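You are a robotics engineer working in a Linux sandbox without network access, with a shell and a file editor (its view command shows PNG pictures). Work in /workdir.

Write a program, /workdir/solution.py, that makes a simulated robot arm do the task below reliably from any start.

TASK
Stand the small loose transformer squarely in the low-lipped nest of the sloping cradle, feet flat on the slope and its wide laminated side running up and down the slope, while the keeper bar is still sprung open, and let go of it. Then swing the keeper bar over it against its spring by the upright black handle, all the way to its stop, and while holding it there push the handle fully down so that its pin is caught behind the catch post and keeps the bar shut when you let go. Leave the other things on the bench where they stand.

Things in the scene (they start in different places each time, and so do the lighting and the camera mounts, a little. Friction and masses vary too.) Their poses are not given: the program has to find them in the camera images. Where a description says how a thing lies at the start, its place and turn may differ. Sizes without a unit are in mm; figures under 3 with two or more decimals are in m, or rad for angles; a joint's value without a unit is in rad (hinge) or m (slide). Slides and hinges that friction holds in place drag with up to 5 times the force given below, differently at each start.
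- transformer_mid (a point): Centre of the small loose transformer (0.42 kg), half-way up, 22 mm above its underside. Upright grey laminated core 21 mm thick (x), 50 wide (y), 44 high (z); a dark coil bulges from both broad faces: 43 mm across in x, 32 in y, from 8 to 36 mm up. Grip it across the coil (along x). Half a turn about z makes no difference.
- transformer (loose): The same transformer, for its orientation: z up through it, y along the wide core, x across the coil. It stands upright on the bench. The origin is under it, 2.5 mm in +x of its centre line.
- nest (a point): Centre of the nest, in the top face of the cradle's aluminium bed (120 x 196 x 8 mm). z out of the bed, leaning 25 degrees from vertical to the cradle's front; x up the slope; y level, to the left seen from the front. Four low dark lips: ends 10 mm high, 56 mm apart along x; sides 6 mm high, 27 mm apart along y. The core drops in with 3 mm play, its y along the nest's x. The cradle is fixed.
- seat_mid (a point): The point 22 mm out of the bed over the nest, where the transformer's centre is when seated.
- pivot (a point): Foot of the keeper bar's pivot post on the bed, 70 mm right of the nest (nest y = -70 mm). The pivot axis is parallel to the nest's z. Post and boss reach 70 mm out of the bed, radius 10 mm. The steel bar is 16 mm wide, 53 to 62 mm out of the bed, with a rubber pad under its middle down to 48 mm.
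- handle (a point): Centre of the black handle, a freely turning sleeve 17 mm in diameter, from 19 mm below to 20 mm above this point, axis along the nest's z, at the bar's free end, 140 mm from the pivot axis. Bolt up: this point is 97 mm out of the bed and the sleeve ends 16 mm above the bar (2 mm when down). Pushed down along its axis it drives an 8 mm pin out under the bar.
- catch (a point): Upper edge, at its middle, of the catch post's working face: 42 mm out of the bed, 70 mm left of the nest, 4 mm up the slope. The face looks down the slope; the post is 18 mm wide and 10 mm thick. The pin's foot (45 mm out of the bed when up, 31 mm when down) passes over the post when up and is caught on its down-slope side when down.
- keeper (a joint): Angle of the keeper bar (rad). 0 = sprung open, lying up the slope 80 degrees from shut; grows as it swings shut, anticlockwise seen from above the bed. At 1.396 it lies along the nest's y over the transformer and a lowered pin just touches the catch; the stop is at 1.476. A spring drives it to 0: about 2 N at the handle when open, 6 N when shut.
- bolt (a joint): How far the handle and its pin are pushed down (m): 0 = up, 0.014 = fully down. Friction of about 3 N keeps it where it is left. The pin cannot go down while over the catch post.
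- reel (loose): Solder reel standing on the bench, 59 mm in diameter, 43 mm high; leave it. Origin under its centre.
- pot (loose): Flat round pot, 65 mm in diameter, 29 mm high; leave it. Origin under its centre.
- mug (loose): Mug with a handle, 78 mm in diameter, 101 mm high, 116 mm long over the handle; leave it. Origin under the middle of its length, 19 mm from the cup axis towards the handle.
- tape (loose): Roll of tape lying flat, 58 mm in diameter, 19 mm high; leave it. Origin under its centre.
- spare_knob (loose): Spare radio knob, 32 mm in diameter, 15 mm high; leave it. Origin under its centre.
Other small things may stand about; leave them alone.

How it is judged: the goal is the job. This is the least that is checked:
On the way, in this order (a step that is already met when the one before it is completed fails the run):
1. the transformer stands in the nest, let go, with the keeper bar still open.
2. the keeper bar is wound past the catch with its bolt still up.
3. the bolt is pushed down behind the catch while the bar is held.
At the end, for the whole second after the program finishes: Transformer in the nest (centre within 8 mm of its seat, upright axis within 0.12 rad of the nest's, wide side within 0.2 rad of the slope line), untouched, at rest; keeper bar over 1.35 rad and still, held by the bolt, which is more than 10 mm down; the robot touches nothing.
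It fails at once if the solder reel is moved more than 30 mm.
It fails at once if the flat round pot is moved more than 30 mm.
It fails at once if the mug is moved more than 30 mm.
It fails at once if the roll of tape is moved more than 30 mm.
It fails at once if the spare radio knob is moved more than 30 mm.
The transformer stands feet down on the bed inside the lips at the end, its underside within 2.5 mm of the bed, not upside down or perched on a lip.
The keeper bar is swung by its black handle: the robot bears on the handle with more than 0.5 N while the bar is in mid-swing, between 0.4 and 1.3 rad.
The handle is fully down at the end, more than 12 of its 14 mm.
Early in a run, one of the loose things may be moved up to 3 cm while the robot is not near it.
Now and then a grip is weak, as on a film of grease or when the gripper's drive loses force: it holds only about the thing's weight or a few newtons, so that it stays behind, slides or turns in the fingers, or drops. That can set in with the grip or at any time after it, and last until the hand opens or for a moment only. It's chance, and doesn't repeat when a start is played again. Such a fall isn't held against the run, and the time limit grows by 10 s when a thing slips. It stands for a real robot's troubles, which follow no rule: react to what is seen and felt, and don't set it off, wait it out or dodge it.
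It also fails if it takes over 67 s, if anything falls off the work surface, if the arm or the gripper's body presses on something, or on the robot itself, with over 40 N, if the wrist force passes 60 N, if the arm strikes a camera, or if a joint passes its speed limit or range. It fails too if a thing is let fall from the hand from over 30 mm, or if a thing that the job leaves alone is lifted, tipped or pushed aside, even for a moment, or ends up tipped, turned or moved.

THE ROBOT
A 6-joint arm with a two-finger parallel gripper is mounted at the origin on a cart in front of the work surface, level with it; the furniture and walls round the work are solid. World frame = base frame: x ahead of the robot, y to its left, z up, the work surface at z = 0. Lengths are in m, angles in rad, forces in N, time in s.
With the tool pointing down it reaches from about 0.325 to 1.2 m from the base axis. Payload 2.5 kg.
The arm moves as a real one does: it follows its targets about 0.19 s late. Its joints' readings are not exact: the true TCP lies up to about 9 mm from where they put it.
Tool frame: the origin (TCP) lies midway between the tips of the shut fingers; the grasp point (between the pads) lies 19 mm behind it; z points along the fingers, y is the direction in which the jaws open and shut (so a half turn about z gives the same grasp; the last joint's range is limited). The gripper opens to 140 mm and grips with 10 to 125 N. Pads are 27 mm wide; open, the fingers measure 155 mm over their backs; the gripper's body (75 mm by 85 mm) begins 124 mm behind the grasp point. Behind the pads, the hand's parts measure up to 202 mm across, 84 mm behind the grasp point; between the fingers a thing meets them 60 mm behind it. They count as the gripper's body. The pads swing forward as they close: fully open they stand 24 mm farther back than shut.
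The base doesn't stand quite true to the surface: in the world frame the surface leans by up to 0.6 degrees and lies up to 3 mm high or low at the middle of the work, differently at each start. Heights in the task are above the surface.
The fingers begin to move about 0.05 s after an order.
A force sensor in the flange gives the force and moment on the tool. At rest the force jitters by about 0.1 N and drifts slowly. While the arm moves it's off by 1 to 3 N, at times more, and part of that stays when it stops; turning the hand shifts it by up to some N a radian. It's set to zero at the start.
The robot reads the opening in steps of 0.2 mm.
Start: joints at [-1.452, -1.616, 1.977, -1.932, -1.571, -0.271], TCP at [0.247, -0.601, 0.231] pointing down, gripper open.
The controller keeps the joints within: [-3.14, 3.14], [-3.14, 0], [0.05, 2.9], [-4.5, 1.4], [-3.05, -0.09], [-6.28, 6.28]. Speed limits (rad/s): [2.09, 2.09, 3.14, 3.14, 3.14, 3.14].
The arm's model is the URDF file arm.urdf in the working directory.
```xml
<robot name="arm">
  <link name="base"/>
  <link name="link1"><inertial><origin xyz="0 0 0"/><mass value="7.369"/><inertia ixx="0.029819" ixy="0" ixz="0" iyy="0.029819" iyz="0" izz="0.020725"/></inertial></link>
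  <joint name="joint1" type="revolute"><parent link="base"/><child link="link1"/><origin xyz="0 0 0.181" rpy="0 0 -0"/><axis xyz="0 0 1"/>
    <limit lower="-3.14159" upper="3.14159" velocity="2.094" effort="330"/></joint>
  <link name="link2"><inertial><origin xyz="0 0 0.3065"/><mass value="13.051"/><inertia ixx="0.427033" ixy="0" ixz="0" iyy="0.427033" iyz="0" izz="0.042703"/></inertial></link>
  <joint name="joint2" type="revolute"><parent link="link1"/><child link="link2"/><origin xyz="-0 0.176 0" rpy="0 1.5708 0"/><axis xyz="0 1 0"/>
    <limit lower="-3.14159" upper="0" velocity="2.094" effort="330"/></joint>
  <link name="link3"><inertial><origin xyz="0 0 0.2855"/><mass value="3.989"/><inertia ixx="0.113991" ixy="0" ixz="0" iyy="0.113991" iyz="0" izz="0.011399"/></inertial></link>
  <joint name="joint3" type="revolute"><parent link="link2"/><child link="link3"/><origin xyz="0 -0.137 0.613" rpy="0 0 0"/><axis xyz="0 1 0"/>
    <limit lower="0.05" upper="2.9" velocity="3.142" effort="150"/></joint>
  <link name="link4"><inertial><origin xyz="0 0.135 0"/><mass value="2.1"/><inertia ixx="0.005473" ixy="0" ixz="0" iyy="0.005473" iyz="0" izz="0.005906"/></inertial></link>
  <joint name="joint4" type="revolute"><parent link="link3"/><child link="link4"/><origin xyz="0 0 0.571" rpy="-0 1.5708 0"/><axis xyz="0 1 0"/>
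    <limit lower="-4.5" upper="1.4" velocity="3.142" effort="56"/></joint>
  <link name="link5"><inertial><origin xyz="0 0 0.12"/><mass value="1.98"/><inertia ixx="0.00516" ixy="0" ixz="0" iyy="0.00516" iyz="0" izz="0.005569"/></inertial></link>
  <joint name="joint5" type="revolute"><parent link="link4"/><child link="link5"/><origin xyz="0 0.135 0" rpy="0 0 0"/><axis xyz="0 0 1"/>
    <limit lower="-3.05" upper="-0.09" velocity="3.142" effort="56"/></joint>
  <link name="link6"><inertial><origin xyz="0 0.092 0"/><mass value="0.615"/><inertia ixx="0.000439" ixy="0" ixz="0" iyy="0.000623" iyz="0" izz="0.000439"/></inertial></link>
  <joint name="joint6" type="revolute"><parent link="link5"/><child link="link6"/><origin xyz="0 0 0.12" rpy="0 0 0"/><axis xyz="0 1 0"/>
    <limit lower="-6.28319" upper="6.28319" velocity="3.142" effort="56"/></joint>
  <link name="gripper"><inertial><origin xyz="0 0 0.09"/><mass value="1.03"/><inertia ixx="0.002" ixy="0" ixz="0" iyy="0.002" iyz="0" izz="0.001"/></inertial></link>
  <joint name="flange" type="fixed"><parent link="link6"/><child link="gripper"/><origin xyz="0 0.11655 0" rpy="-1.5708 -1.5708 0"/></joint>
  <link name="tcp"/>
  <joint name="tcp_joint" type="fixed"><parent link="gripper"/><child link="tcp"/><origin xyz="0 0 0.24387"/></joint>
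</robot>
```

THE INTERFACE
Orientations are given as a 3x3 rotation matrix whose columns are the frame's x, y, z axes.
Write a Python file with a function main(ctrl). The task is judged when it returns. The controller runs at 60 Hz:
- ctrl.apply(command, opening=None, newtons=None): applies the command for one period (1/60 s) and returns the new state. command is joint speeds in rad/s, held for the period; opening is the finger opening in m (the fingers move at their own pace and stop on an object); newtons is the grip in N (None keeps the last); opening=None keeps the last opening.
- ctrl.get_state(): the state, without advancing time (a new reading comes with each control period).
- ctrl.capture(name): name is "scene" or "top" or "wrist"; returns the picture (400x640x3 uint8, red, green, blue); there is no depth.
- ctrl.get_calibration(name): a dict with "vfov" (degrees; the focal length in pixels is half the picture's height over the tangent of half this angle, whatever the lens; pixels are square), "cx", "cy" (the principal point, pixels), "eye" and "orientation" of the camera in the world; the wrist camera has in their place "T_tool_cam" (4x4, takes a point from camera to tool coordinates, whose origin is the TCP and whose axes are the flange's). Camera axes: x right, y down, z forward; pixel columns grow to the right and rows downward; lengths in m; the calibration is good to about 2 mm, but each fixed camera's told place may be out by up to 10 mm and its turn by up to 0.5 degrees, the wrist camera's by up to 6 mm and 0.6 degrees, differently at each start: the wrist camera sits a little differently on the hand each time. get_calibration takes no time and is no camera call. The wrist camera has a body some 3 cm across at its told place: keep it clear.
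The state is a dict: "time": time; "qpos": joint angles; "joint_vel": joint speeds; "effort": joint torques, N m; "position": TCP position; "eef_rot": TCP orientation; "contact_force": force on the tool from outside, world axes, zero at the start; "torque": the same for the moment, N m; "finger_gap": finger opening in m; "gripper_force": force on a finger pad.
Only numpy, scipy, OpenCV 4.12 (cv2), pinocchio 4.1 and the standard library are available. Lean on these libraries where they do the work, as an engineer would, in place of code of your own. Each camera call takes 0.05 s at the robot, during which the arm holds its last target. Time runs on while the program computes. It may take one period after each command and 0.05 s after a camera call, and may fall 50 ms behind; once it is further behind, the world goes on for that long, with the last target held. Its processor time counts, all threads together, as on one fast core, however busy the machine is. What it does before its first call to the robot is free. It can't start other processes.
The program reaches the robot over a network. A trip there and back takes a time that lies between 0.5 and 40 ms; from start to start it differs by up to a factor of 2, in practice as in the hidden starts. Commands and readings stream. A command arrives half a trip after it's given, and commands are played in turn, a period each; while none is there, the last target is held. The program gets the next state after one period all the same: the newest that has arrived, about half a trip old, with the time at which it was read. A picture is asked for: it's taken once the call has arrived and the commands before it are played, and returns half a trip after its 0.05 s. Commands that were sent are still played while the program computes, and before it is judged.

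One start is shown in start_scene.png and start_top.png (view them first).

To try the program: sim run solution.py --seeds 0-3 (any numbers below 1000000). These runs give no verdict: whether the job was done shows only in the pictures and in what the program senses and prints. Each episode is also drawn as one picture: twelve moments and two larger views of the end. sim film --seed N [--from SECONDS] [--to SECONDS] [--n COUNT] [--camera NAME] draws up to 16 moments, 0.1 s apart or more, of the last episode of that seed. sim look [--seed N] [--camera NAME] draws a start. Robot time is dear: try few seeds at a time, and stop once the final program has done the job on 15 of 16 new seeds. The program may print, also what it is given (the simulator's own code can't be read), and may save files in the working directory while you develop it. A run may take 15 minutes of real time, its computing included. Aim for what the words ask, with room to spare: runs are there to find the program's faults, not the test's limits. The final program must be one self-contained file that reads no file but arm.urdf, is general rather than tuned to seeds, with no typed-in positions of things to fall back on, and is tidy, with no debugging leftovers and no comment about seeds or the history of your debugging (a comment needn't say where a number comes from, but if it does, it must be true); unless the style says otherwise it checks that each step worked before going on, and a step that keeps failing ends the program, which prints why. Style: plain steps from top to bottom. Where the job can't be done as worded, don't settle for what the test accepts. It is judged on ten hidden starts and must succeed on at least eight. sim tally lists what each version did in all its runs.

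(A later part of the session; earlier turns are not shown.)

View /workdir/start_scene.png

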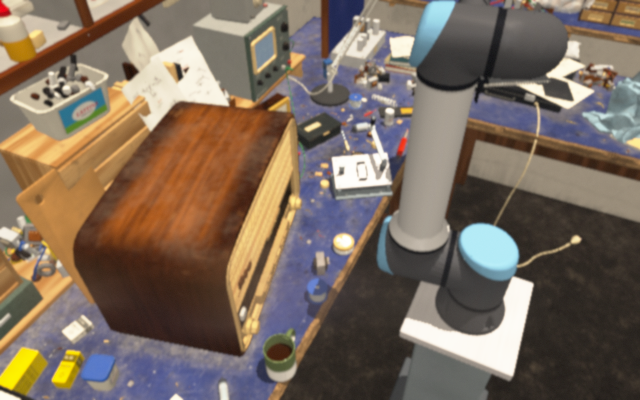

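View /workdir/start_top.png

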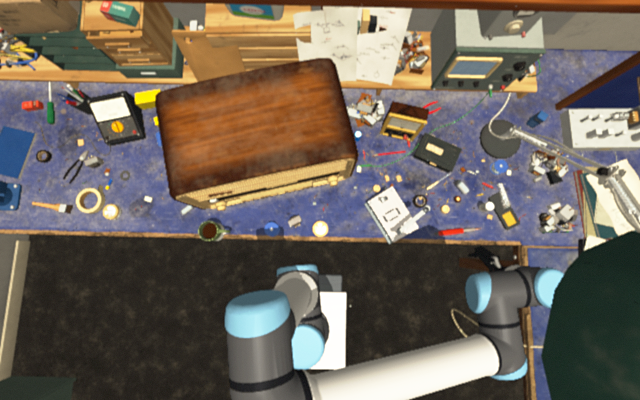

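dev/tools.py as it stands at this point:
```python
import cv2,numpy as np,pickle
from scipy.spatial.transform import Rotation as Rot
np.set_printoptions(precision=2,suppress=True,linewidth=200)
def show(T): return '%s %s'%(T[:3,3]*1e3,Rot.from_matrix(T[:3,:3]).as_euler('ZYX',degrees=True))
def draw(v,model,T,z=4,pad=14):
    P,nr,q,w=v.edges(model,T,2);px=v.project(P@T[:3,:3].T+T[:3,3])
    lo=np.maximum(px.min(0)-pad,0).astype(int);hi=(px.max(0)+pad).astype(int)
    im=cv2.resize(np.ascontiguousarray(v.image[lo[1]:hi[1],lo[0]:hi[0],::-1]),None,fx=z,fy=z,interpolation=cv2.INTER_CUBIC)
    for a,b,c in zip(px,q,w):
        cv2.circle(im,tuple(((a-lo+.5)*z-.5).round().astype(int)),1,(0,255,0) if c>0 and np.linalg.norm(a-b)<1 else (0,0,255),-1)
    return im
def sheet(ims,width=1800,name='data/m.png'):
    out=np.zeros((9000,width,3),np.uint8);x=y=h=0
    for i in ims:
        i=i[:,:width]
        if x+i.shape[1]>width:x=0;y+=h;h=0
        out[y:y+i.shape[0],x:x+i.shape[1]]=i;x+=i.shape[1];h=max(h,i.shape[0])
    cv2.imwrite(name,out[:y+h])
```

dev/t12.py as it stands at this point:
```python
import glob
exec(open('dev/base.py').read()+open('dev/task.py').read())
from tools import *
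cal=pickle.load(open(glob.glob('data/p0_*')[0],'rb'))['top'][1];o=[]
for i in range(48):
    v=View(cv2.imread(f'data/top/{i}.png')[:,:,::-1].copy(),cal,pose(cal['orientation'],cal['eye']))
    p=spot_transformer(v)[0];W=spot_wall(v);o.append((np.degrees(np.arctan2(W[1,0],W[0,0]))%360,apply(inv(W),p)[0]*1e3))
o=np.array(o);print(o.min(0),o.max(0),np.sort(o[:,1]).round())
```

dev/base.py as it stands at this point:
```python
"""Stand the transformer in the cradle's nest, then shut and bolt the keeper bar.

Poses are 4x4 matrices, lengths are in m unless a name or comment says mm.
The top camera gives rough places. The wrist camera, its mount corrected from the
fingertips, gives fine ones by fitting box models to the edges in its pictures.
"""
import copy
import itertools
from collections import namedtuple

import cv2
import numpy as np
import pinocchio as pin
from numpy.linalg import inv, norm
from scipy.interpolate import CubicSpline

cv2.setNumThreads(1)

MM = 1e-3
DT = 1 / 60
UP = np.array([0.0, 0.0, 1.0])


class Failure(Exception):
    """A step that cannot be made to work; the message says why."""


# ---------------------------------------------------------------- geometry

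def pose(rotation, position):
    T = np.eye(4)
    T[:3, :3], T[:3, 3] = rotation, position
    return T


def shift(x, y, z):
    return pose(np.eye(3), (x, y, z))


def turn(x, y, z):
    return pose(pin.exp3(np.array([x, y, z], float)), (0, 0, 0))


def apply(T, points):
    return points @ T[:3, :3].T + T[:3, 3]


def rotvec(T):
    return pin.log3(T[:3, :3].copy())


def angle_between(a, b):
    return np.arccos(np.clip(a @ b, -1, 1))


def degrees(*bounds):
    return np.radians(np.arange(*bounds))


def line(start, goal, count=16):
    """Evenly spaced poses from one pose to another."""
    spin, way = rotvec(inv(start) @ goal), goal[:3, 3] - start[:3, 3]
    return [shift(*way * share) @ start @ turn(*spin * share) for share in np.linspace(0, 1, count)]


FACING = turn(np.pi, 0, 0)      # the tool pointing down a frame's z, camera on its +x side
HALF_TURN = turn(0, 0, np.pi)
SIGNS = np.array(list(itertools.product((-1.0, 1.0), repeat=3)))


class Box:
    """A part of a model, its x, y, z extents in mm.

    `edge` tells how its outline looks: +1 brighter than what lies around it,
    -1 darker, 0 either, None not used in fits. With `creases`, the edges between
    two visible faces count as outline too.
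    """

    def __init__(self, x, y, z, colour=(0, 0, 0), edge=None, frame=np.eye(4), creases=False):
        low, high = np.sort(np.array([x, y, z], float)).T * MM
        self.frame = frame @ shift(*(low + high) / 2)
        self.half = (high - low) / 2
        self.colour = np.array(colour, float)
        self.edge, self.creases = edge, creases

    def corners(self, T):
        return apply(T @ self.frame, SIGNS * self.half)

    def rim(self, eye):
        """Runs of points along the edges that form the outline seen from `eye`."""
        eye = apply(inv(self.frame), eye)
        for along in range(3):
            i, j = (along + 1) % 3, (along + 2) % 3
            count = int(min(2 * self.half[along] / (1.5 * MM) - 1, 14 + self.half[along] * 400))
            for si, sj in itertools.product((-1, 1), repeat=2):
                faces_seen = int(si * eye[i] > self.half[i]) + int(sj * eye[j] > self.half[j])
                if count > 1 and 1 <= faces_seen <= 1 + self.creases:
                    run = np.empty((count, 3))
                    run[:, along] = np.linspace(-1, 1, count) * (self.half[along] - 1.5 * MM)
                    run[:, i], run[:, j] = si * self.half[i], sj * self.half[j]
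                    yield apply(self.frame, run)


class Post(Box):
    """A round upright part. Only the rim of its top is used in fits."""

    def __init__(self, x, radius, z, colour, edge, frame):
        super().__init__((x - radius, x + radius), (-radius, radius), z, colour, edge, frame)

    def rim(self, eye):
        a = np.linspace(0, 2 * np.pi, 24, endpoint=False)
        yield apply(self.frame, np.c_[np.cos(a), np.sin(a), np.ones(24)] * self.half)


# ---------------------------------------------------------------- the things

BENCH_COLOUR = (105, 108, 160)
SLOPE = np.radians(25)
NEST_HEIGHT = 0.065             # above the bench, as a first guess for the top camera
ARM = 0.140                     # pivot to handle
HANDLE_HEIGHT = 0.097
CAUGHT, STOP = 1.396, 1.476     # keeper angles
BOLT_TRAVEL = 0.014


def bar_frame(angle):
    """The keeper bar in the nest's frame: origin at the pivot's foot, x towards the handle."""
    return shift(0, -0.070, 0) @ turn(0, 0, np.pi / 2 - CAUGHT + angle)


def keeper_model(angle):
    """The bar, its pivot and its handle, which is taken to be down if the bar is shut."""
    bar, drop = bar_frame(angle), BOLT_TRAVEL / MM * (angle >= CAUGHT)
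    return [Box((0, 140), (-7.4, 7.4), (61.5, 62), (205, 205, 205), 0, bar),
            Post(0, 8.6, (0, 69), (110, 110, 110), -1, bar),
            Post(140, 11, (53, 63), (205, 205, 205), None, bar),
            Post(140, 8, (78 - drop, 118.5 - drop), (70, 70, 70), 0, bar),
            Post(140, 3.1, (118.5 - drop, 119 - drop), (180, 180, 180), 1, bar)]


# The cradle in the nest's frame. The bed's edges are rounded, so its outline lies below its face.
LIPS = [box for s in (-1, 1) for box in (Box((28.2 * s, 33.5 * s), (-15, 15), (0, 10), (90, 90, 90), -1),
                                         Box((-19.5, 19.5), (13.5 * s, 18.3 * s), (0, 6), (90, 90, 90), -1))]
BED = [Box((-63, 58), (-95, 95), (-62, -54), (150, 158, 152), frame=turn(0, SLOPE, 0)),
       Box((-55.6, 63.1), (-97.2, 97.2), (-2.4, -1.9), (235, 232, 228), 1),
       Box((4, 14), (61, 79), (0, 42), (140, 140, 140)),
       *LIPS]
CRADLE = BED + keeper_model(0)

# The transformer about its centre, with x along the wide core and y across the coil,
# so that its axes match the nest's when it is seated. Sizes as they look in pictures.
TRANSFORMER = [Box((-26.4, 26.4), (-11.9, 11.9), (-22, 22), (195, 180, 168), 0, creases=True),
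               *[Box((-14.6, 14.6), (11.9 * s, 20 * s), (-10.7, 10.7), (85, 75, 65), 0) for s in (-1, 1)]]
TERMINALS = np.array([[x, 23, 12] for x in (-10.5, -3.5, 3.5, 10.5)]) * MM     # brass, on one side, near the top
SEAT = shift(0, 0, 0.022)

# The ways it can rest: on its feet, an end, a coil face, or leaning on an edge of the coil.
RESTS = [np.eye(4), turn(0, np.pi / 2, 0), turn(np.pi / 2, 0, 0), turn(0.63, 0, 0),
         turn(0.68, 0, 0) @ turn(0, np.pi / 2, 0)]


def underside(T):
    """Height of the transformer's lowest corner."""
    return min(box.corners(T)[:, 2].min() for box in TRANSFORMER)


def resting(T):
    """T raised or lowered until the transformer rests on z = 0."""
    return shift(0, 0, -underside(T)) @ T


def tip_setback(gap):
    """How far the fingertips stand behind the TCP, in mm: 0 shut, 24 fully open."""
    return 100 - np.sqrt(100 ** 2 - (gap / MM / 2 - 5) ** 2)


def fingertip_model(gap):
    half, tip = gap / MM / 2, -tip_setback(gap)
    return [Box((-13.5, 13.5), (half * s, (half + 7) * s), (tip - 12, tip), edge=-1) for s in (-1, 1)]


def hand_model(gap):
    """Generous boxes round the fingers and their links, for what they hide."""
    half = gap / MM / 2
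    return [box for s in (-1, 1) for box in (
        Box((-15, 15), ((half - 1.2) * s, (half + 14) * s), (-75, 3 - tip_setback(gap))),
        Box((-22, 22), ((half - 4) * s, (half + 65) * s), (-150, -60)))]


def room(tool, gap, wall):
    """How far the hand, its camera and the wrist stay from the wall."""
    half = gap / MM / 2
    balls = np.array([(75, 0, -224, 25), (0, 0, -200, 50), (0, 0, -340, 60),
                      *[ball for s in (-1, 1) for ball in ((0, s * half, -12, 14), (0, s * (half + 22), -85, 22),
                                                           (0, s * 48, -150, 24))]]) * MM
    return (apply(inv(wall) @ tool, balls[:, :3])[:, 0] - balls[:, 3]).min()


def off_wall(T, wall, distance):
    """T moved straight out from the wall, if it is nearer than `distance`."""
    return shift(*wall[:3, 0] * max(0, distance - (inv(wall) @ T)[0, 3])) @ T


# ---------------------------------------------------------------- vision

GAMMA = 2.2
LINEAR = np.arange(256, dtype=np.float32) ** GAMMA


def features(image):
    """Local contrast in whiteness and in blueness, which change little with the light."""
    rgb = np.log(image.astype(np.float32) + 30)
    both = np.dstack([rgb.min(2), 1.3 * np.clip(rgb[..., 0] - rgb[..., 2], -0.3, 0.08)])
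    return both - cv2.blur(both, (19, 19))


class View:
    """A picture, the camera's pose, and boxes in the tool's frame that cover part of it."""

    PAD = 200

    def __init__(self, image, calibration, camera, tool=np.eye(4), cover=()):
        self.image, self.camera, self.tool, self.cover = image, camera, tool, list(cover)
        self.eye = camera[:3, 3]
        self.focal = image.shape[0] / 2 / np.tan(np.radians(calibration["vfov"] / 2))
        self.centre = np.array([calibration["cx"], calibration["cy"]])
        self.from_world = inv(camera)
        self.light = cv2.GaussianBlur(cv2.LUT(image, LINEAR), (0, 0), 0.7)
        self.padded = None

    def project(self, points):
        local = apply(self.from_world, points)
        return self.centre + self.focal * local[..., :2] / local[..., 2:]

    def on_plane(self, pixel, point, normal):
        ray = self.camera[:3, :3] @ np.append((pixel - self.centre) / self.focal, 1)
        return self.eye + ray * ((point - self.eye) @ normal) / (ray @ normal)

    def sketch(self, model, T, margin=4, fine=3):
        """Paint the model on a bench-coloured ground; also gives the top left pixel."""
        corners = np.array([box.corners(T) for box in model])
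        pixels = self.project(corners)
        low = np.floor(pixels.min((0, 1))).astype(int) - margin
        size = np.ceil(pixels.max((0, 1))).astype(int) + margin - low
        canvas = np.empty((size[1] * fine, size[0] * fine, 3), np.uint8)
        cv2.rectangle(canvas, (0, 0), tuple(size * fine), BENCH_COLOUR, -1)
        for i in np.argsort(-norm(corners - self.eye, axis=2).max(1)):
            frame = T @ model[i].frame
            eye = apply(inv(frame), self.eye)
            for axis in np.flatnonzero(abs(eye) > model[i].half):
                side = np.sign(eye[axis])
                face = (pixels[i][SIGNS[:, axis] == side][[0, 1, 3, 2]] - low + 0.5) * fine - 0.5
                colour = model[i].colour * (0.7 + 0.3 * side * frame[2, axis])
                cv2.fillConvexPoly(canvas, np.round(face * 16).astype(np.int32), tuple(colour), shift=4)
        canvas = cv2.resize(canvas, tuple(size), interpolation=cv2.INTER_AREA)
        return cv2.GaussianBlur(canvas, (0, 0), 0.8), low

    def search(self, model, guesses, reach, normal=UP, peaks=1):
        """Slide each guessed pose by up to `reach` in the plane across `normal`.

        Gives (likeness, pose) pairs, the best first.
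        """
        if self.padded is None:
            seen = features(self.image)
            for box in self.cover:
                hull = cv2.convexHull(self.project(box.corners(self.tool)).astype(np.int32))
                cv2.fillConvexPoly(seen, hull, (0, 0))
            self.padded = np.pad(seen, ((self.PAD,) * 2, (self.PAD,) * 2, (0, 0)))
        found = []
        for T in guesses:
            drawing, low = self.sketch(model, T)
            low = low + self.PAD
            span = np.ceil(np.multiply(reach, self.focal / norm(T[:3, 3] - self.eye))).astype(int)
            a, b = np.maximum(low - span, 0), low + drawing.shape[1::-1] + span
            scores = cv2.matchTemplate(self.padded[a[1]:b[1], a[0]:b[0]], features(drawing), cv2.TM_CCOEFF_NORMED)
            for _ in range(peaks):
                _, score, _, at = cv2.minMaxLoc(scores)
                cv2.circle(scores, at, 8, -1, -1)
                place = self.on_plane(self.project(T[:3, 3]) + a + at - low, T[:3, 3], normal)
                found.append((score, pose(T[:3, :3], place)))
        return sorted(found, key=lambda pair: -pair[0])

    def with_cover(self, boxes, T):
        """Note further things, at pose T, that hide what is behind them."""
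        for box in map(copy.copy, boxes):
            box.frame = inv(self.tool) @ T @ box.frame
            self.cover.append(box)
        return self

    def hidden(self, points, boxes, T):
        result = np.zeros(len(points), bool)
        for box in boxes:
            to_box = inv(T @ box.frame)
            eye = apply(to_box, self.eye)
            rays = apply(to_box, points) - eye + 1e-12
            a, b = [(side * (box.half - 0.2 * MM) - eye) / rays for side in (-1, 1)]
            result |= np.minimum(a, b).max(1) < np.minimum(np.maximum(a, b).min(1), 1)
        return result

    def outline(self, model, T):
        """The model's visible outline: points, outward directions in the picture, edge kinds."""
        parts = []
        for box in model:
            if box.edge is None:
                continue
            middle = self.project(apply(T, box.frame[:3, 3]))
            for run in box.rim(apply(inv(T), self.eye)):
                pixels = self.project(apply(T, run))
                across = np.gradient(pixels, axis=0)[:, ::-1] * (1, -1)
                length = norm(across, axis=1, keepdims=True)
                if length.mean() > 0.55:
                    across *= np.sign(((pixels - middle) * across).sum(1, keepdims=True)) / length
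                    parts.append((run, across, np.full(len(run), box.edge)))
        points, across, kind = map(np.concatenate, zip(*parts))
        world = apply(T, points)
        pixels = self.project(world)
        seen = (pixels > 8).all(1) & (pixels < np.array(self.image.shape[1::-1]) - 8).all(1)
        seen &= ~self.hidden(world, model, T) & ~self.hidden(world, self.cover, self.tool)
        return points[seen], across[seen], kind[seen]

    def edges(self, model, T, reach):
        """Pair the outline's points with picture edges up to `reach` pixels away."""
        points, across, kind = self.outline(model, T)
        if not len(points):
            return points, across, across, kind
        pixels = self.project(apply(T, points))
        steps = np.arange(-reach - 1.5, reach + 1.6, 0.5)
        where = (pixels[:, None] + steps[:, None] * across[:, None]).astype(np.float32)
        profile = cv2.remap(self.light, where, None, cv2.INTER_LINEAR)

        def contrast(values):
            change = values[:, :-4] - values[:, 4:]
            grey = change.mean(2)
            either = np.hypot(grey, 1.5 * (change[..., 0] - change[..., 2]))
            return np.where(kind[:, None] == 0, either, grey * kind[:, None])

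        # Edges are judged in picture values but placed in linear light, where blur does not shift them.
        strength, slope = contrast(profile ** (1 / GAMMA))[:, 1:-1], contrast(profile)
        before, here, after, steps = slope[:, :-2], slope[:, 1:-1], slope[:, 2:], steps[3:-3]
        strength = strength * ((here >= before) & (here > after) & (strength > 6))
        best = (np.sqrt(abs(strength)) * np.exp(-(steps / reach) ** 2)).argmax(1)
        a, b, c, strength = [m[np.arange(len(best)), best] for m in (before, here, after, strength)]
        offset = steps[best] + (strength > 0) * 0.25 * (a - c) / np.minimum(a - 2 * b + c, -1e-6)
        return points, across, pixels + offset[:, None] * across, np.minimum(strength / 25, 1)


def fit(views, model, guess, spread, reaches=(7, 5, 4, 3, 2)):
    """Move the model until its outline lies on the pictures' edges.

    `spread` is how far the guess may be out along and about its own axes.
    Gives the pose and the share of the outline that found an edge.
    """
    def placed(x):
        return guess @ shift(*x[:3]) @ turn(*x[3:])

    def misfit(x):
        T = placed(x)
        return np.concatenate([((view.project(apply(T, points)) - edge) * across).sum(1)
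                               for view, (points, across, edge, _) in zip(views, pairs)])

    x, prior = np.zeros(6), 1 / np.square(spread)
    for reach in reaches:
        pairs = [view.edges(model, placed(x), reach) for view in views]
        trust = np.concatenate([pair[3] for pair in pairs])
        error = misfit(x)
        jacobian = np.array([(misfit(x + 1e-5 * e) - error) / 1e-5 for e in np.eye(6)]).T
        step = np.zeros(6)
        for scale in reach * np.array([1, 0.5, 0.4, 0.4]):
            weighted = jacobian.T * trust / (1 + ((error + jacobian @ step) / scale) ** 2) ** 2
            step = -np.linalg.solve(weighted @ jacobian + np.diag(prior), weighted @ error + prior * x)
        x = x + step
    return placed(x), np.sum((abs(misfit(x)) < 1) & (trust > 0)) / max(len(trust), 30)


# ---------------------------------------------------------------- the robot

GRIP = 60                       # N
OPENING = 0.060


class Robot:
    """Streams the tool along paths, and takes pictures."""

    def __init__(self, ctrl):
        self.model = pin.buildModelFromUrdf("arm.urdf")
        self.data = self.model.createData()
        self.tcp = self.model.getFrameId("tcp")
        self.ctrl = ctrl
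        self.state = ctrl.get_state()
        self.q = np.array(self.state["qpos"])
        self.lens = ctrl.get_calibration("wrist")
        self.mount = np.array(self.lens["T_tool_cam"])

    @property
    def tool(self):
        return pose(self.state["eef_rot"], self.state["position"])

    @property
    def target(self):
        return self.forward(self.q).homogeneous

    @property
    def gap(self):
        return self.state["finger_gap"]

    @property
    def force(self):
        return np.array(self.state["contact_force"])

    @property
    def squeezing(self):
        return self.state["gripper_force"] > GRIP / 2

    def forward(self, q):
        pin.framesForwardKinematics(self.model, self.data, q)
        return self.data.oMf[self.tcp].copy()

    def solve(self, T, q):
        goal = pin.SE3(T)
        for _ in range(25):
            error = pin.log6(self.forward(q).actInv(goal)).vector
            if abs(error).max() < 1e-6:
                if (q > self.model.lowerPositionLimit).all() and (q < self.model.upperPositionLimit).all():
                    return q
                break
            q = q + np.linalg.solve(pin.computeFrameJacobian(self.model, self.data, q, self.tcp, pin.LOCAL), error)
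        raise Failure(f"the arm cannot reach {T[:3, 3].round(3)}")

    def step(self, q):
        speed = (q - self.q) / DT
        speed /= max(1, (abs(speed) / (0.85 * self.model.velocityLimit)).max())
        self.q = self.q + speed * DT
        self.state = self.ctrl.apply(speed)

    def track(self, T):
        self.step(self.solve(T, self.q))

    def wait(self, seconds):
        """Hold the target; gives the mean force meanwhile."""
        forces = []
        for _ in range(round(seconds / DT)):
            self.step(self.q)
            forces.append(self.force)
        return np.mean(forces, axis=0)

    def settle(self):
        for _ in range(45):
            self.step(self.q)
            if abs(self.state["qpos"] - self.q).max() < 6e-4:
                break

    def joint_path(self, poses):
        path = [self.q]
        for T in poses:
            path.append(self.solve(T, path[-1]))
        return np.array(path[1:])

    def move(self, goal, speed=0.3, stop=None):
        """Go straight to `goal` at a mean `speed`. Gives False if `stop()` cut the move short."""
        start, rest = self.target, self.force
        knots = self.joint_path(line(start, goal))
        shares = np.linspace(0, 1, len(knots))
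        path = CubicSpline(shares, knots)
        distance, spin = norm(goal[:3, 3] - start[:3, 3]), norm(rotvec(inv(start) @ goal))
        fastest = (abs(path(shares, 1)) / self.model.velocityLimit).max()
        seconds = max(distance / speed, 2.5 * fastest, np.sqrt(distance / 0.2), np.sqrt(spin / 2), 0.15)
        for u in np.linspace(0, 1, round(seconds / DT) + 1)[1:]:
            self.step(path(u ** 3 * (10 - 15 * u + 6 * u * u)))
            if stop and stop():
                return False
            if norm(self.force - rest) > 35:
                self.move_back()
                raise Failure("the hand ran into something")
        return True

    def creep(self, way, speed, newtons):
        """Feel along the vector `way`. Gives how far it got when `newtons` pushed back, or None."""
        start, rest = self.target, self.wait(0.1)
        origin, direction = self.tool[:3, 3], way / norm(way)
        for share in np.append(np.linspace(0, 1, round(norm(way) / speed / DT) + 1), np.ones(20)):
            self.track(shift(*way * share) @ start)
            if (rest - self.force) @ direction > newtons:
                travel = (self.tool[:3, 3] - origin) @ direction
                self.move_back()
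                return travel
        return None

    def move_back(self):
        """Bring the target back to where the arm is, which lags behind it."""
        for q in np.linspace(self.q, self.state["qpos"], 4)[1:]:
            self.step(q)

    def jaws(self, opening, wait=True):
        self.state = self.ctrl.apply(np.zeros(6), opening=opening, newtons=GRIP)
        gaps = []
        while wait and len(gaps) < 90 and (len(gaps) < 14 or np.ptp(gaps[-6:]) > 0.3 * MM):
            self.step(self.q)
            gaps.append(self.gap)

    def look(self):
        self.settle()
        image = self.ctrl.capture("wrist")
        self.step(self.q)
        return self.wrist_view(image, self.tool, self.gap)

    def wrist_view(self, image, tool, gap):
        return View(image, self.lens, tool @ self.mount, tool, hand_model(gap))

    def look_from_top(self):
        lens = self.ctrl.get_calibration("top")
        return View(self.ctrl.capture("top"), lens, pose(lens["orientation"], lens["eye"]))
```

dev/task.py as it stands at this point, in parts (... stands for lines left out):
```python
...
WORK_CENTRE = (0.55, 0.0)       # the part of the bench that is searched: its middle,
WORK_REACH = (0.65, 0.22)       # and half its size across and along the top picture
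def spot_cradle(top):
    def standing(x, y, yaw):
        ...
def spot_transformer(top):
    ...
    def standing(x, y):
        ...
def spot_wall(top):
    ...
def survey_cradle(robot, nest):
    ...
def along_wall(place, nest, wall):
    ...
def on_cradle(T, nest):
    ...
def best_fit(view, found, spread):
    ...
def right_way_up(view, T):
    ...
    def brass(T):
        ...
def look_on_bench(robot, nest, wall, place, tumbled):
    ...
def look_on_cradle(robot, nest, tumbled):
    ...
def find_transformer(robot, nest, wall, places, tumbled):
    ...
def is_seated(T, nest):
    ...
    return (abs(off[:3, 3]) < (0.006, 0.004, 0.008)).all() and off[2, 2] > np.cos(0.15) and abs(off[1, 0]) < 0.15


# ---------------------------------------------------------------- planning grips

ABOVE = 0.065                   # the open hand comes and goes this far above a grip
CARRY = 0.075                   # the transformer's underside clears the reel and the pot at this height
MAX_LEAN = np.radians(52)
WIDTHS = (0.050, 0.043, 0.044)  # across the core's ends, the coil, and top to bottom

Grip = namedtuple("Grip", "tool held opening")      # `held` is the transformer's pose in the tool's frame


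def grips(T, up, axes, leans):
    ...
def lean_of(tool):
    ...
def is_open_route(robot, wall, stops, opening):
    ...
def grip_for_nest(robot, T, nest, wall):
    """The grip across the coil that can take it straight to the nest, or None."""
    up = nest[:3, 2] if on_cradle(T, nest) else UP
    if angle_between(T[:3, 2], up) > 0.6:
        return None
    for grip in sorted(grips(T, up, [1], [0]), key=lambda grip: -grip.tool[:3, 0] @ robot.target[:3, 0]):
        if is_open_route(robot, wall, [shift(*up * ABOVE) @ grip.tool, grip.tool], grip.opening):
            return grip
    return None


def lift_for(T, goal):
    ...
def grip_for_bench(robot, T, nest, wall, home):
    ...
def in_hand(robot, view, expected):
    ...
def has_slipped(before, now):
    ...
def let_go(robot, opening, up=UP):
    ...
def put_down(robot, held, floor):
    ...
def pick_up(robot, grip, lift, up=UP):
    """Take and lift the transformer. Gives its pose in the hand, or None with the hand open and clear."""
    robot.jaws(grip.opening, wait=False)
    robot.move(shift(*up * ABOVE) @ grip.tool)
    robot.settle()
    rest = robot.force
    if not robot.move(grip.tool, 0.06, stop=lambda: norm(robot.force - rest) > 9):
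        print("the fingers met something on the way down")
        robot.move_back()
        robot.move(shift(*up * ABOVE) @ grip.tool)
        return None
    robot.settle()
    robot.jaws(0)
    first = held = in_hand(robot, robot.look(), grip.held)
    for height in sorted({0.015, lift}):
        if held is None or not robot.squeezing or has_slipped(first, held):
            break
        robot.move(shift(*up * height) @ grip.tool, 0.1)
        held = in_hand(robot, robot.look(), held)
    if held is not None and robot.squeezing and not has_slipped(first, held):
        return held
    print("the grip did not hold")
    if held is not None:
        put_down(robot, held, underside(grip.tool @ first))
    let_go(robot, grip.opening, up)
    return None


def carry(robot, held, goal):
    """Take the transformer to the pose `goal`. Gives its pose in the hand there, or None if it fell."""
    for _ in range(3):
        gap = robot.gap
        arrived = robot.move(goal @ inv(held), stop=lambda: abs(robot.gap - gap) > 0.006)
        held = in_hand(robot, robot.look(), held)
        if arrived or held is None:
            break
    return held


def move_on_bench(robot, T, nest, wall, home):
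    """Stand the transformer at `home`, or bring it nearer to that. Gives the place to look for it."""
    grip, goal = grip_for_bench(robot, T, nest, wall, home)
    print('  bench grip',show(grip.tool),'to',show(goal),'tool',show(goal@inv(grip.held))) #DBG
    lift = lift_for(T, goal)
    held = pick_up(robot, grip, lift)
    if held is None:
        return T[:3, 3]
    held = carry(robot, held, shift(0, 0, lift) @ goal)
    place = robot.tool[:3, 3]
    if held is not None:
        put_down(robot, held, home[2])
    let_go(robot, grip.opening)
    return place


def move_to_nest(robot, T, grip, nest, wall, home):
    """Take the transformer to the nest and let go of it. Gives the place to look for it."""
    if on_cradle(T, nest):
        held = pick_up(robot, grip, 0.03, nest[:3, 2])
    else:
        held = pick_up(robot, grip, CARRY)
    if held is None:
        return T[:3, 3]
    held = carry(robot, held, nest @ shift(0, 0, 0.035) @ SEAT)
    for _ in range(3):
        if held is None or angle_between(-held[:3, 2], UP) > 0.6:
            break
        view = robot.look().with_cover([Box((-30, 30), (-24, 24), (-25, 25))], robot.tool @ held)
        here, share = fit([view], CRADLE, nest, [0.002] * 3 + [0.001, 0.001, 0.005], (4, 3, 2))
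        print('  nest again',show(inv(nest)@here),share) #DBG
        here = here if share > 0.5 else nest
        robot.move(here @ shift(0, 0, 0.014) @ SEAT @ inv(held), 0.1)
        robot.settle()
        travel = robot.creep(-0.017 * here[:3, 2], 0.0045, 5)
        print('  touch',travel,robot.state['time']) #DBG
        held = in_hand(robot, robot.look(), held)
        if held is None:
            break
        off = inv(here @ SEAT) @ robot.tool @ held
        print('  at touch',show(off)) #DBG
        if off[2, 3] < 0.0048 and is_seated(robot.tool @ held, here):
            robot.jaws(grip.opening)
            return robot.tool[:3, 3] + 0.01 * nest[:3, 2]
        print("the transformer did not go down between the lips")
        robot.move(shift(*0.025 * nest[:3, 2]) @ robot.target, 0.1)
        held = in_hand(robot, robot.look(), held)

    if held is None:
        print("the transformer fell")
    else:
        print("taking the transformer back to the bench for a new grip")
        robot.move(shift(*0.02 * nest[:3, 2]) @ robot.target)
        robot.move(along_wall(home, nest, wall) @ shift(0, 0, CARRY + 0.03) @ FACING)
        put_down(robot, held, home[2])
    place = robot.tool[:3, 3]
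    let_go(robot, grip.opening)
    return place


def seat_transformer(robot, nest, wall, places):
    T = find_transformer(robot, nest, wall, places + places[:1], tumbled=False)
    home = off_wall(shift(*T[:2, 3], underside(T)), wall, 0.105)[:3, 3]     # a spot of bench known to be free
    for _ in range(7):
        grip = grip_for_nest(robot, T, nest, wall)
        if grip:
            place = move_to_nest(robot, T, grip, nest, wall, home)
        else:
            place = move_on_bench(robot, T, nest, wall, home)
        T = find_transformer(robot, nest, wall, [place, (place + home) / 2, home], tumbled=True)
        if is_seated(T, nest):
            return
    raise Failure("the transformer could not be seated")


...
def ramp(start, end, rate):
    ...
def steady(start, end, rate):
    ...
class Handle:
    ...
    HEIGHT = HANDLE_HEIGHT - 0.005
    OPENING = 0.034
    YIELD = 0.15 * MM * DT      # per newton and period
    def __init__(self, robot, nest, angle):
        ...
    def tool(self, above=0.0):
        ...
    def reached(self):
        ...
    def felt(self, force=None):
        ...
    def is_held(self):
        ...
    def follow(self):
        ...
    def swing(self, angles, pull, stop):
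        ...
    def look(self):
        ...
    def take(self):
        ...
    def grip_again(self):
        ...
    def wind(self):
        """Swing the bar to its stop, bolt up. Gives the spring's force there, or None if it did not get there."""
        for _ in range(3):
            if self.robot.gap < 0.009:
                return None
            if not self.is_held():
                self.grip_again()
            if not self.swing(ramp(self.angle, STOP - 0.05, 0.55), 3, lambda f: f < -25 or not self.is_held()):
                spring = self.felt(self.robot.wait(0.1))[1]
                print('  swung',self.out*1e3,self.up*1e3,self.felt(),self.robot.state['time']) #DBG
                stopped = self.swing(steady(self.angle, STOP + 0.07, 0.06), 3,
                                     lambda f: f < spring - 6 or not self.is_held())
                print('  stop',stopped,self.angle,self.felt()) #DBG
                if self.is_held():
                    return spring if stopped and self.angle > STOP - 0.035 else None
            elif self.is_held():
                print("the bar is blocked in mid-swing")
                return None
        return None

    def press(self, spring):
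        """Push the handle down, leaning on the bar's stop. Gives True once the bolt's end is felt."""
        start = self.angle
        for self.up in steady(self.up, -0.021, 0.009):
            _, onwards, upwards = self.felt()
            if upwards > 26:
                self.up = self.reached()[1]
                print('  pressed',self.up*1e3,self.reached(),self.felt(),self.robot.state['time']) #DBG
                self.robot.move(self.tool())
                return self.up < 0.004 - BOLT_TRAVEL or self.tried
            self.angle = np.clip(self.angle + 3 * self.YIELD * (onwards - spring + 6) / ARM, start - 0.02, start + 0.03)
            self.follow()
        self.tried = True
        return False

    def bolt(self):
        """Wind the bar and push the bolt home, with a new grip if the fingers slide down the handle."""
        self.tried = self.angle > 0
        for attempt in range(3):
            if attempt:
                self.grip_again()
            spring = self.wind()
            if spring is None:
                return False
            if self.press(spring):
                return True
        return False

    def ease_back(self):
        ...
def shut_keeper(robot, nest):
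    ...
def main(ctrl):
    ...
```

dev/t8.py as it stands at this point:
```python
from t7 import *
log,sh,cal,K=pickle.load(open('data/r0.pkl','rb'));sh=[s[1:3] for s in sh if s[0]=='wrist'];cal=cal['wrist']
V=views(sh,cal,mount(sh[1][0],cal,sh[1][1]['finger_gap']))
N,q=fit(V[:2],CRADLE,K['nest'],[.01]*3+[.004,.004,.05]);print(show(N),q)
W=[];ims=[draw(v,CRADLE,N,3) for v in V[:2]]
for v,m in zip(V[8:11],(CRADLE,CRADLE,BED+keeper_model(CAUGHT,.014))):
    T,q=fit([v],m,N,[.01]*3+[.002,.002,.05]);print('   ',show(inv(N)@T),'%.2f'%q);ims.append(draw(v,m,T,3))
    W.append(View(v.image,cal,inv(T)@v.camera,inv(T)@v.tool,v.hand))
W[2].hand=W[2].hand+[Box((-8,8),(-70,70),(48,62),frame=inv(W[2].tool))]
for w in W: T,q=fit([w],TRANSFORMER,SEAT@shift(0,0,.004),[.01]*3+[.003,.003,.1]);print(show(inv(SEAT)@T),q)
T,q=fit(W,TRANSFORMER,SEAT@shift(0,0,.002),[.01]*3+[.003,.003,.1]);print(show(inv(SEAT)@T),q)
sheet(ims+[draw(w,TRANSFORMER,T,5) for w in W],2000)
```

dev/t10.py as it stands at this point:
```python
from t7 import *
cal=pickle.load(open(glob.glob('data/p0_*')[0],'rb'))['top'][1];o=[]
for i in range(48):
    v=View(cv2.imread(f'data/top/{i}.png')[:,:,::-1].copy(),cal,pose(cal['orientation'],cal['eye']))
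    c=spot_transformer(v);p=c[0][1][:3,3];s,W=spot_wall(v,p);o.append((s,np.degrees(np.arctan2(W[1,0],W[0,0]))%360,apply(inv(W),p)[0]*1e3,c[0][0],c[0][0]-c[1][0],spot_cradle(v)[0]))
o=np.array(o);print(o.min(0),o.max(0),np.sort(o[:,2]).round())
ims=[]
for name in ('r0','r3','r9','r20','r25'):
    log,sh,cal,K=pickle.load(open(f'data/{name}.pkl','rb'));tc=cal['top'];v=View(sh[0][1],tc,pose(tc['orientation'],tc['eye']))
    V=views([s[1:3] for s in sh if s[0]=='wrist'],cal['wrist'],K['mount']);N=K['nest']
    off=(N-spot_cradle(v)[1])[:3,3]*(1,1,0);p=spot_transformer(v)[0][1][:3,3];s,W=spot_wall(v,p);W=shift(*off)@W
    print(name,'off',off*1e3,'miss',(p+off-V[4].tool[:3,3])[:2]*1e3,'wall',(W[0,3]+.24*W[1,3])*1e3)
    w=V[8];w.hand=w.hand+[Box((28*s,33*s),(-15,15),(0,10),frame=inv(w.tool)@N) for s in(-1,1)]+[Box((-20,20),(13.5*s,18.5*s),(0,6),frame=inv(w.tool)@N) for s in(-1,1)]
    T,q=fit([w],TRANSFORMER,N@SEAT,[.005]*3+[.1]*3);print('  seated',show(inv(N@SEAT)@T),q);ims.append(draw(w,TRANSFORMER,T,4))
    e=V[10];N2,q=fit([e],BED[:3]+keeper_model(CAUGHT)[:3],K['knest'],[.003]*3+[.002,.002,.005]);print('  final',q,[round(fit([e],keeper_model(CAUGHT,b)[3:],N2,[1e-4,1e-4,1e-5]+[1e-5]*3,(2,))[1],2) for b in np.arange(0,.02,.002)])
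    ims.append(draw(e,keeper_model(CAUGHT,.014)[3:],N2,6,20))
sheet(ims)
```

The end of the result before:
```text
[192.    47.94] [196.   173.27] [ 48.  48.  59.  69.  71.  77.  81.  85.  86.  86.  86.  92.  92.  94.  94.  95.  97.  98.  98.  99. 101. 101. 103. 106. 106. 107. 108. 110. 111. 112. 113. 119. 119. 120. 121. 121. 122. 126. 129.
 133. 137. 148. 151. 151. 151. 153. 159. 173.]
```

```bash
cd /workdir; python - <<'E'
s=open('dev/base.py').read()
s=s.replace("(0, s * (half + 22), -85, 22)","(0, s * (half + 24), -85, 24)")
open('dev/base.py','w').write(s)
s=open('dev/task.py').read()
def rep(a,b):
    global s
    assert s.count(a)==1,(s.count(a),a)
    s=s.replace(a,b)
rep("""        if is_open_route(robot, wall, [shift(*up * ABOVE) @ grip.tool, grip.tool], grip.opening):
            return grip
""","""        if grip.held[0, 0] < 0:
            grip = grip._replace(held=grip.held @ HALF_TURN)    # so that the camera ends up on the uphill side
        stops = [shift(*up * ABOVE) @ grip.tool, grip.tool, shift(*up * CARRY) @ grip.tool, nest @ HOVER @ inv(grip.held)]
        if is_open_route(robot, wall, stops, grip.opening):
            return grip
""")
rep("MAX_LEAN =","HOVER = shift(0, 0, 0.035) @ SEAT\nMAX_LEAN =")
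rep("nest @ shift(0, 0, 0.035) @ SEAT)","nest @ HOVER)")
rep("""    for _ in range(3):
        gap = robot.gap
""","""    first = held
    for _ in range(3):
        gap = robot.gap
""")
rep("        if arrived or held is None:\n","        if arrived or held is None or norm(rotvec(inv(first) @ held)) > 0.3:\n")
rep('''or bring it nearer to that. Gives the place to look for it."""''','''or bring it nearer to that.

    Gives the place to look for it, and whether it may now lie any way up.
    """''')
rep('''let go of it. Gives the place to look for it."""''','''let go of it. Gives the same as `move_on_bench`."""''')
s=s.replace("        return T[:3, 3]\n","        return T[:3, 3], True\n")
rep("""        put_down(robot, held, home[2])
    let_go(robot, grip.opening)
    return place
""","""        put_down(robot, held, home[2])
    tumbled = held is None or (robot.tool @ held)[2, 2] < 0.97
    let_go(robot, grip.opening)
    return place, tumbled
""")
rep("return robot.tool[:3, 3] + 0.01 * nest[:3, 2]","return (here @ SEAT)[:3, 3], False")
rep("""    let_go(robot, grip.opening)
    return place

""","""    let_go(robot, grip.opening)
    return place, True

""")
rep("place = move_to_nest","place, tumbled = move_to_nest");rep("place = move_on_bench","place, tumbled = move_on_bench");rep("home], tumbled=True)","home], tumbled)")
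rep("return self.up < 0.004 - BOLT_TRAVEL or self.tried","return True");rep("        self.tried = True\n","");rep("        self.tried = self.angle > 0\n","")
rep("0.55), 3, lambda","0.55), 4, lambda");rep("0.06), 3,\n","0.06), 4,\n")
rep("""    for _ in range(3):
        if held is None or angle_between(-held[:3, 2], UP) > 0.6:
            break
""","""    for _ in range(3):
        if held is None or angle_between(-held[:3, 2], UP) > 0.5 or norm((inv(nest @ HOVER) @ robot.tool @ held)[:2, 3]) > 0.03:
            break
""")
open('dev/task.py','w').write(s)
E
cat > dev/t13.py <<'E'
import glob,time
exec(open('dev/base.py').read()+open('dev/task.py').read())
from tools import *
log,sh,cal,K=pickle.load(open('data/r0.pkl','rb'));nest=K['nest']
class C:
    def get_state(s): return sh[3][2]
    def get_calibration(s,n): return cal[n]
r=Robot(C());q0=r.q.copy();wall=shift(.563,0,0)@turn(0,0,np.radians(193.5))
rng=np.random.default_rng(0)
from collections import Counter
for ri,rest in enumerate(RESTS+[turn(np.pi,0,0)]):
  out=Counter();tm=0
  for it in range(150 if ri==0 else 60):
    y=rng.uniform(-.15,.23);c=rng.uniform(.033,.1) if ri==0 else rng.uniform(.06,.13);x=max(.41,.563-.24*y-c*1.028)
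    T=resting(shift(x,y,0)@turn(0,0,rng.uniform(-2.3,-.85) if ri==0 else rng.uniform(-3.14,3.14))@rest@turn(0,0,0))
    if ri in(1,3) and it%2: T=T@turn(np.pi,0,0)
    home=off_wall(shift(x,y,0),wall,.105)[:3,3];r.q=q0;n=0;T0=T
    try:
        while n<5:
            L=off_wall(along_wall(T[:3,3],nest,wall),wall,.095)@shift(0,0,.06)@FACING;r.q=q0;r.q=r.joint_path(line(r.target,L))[-1]
            t=time.time()
            if grip_for_nest(r,T,nest,wall):break
            g,T=grip_for_bench(r,T,nest,wall,home);n+=1;tm=max(tm,time.time()-t)
        out[n]+=1
    except Failure as e:
        out['fail']+=1
        if ri==0: print('   fail',n,show(T0),'clear %.0f'%((inv(wall)@T0)[0,3]*1e3))
  print(ri,dict(out),'%.2f'%tm)
for name in ('r0','r3','r9','r20','r25'):
    log,sh,cal,K=pickle.load(open(f'data/{name}.pkl','rb'));w=[s for s in sh if s[0]=='wrist']
    V=[View(s[1],cal['wrist'],pose(s[2]['eef_rot'],s[2]['position'])@K['mount'],pose(s[2]['eef_rot'],s[2]['position']),hand_model(s[2]['finger_gap'])) for s in w]
    T,q=fit([V[3]],TRANSFORMER,V[4].tool@FACING@shift(0,0,.012),[.01]*3+[.1]*3);print(name,right_way_up(V[3],T)[2,2])
    T,q=fit([V[8]],TRANSFORMER,K['nest']@SEAT,[.005]*3+[.1]*3);print(name,right_way_up(V[8],T)[2,2])
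E
python dev/t13.py
```

```text
0 {1: 81, 0: 69} 0.04
1 {2: 42, 1: 18} 0.08
2 {1: 17, 2: 43} 0.09
3 {1: 30, 'fail': 8, 2: 22} 0.03
4 {2: 46, 'fail': 14} 0.04
5 {2: 54, 'fail': 6} 0.04
  brass [43, -47, 54, -41]
r0 0.9994712983739652
  brass [58, 20, 87, 27]
r0 0.9176679190921635
  brass [38, -30, 77, -20]
r3 0.9995269250729635
  brass [62, 21, 87, 31]
r3 0.9097732486663599
  brass [34, -30, 63, -25]
r9 0.9997412998953661
  brass [46, 25, 65, 33]
r9 0.8992193369340126
  brass [47, -25, 68, -16]
r20 0.9991383417096553
  brass [28, 21, 35, 31]
r20 0.918628839006509
  brass [53, -14, 91, -33]
r25 0.9997519322206155
  brass [43, 27, 75, 33]
r25 0.8786003675362378
```

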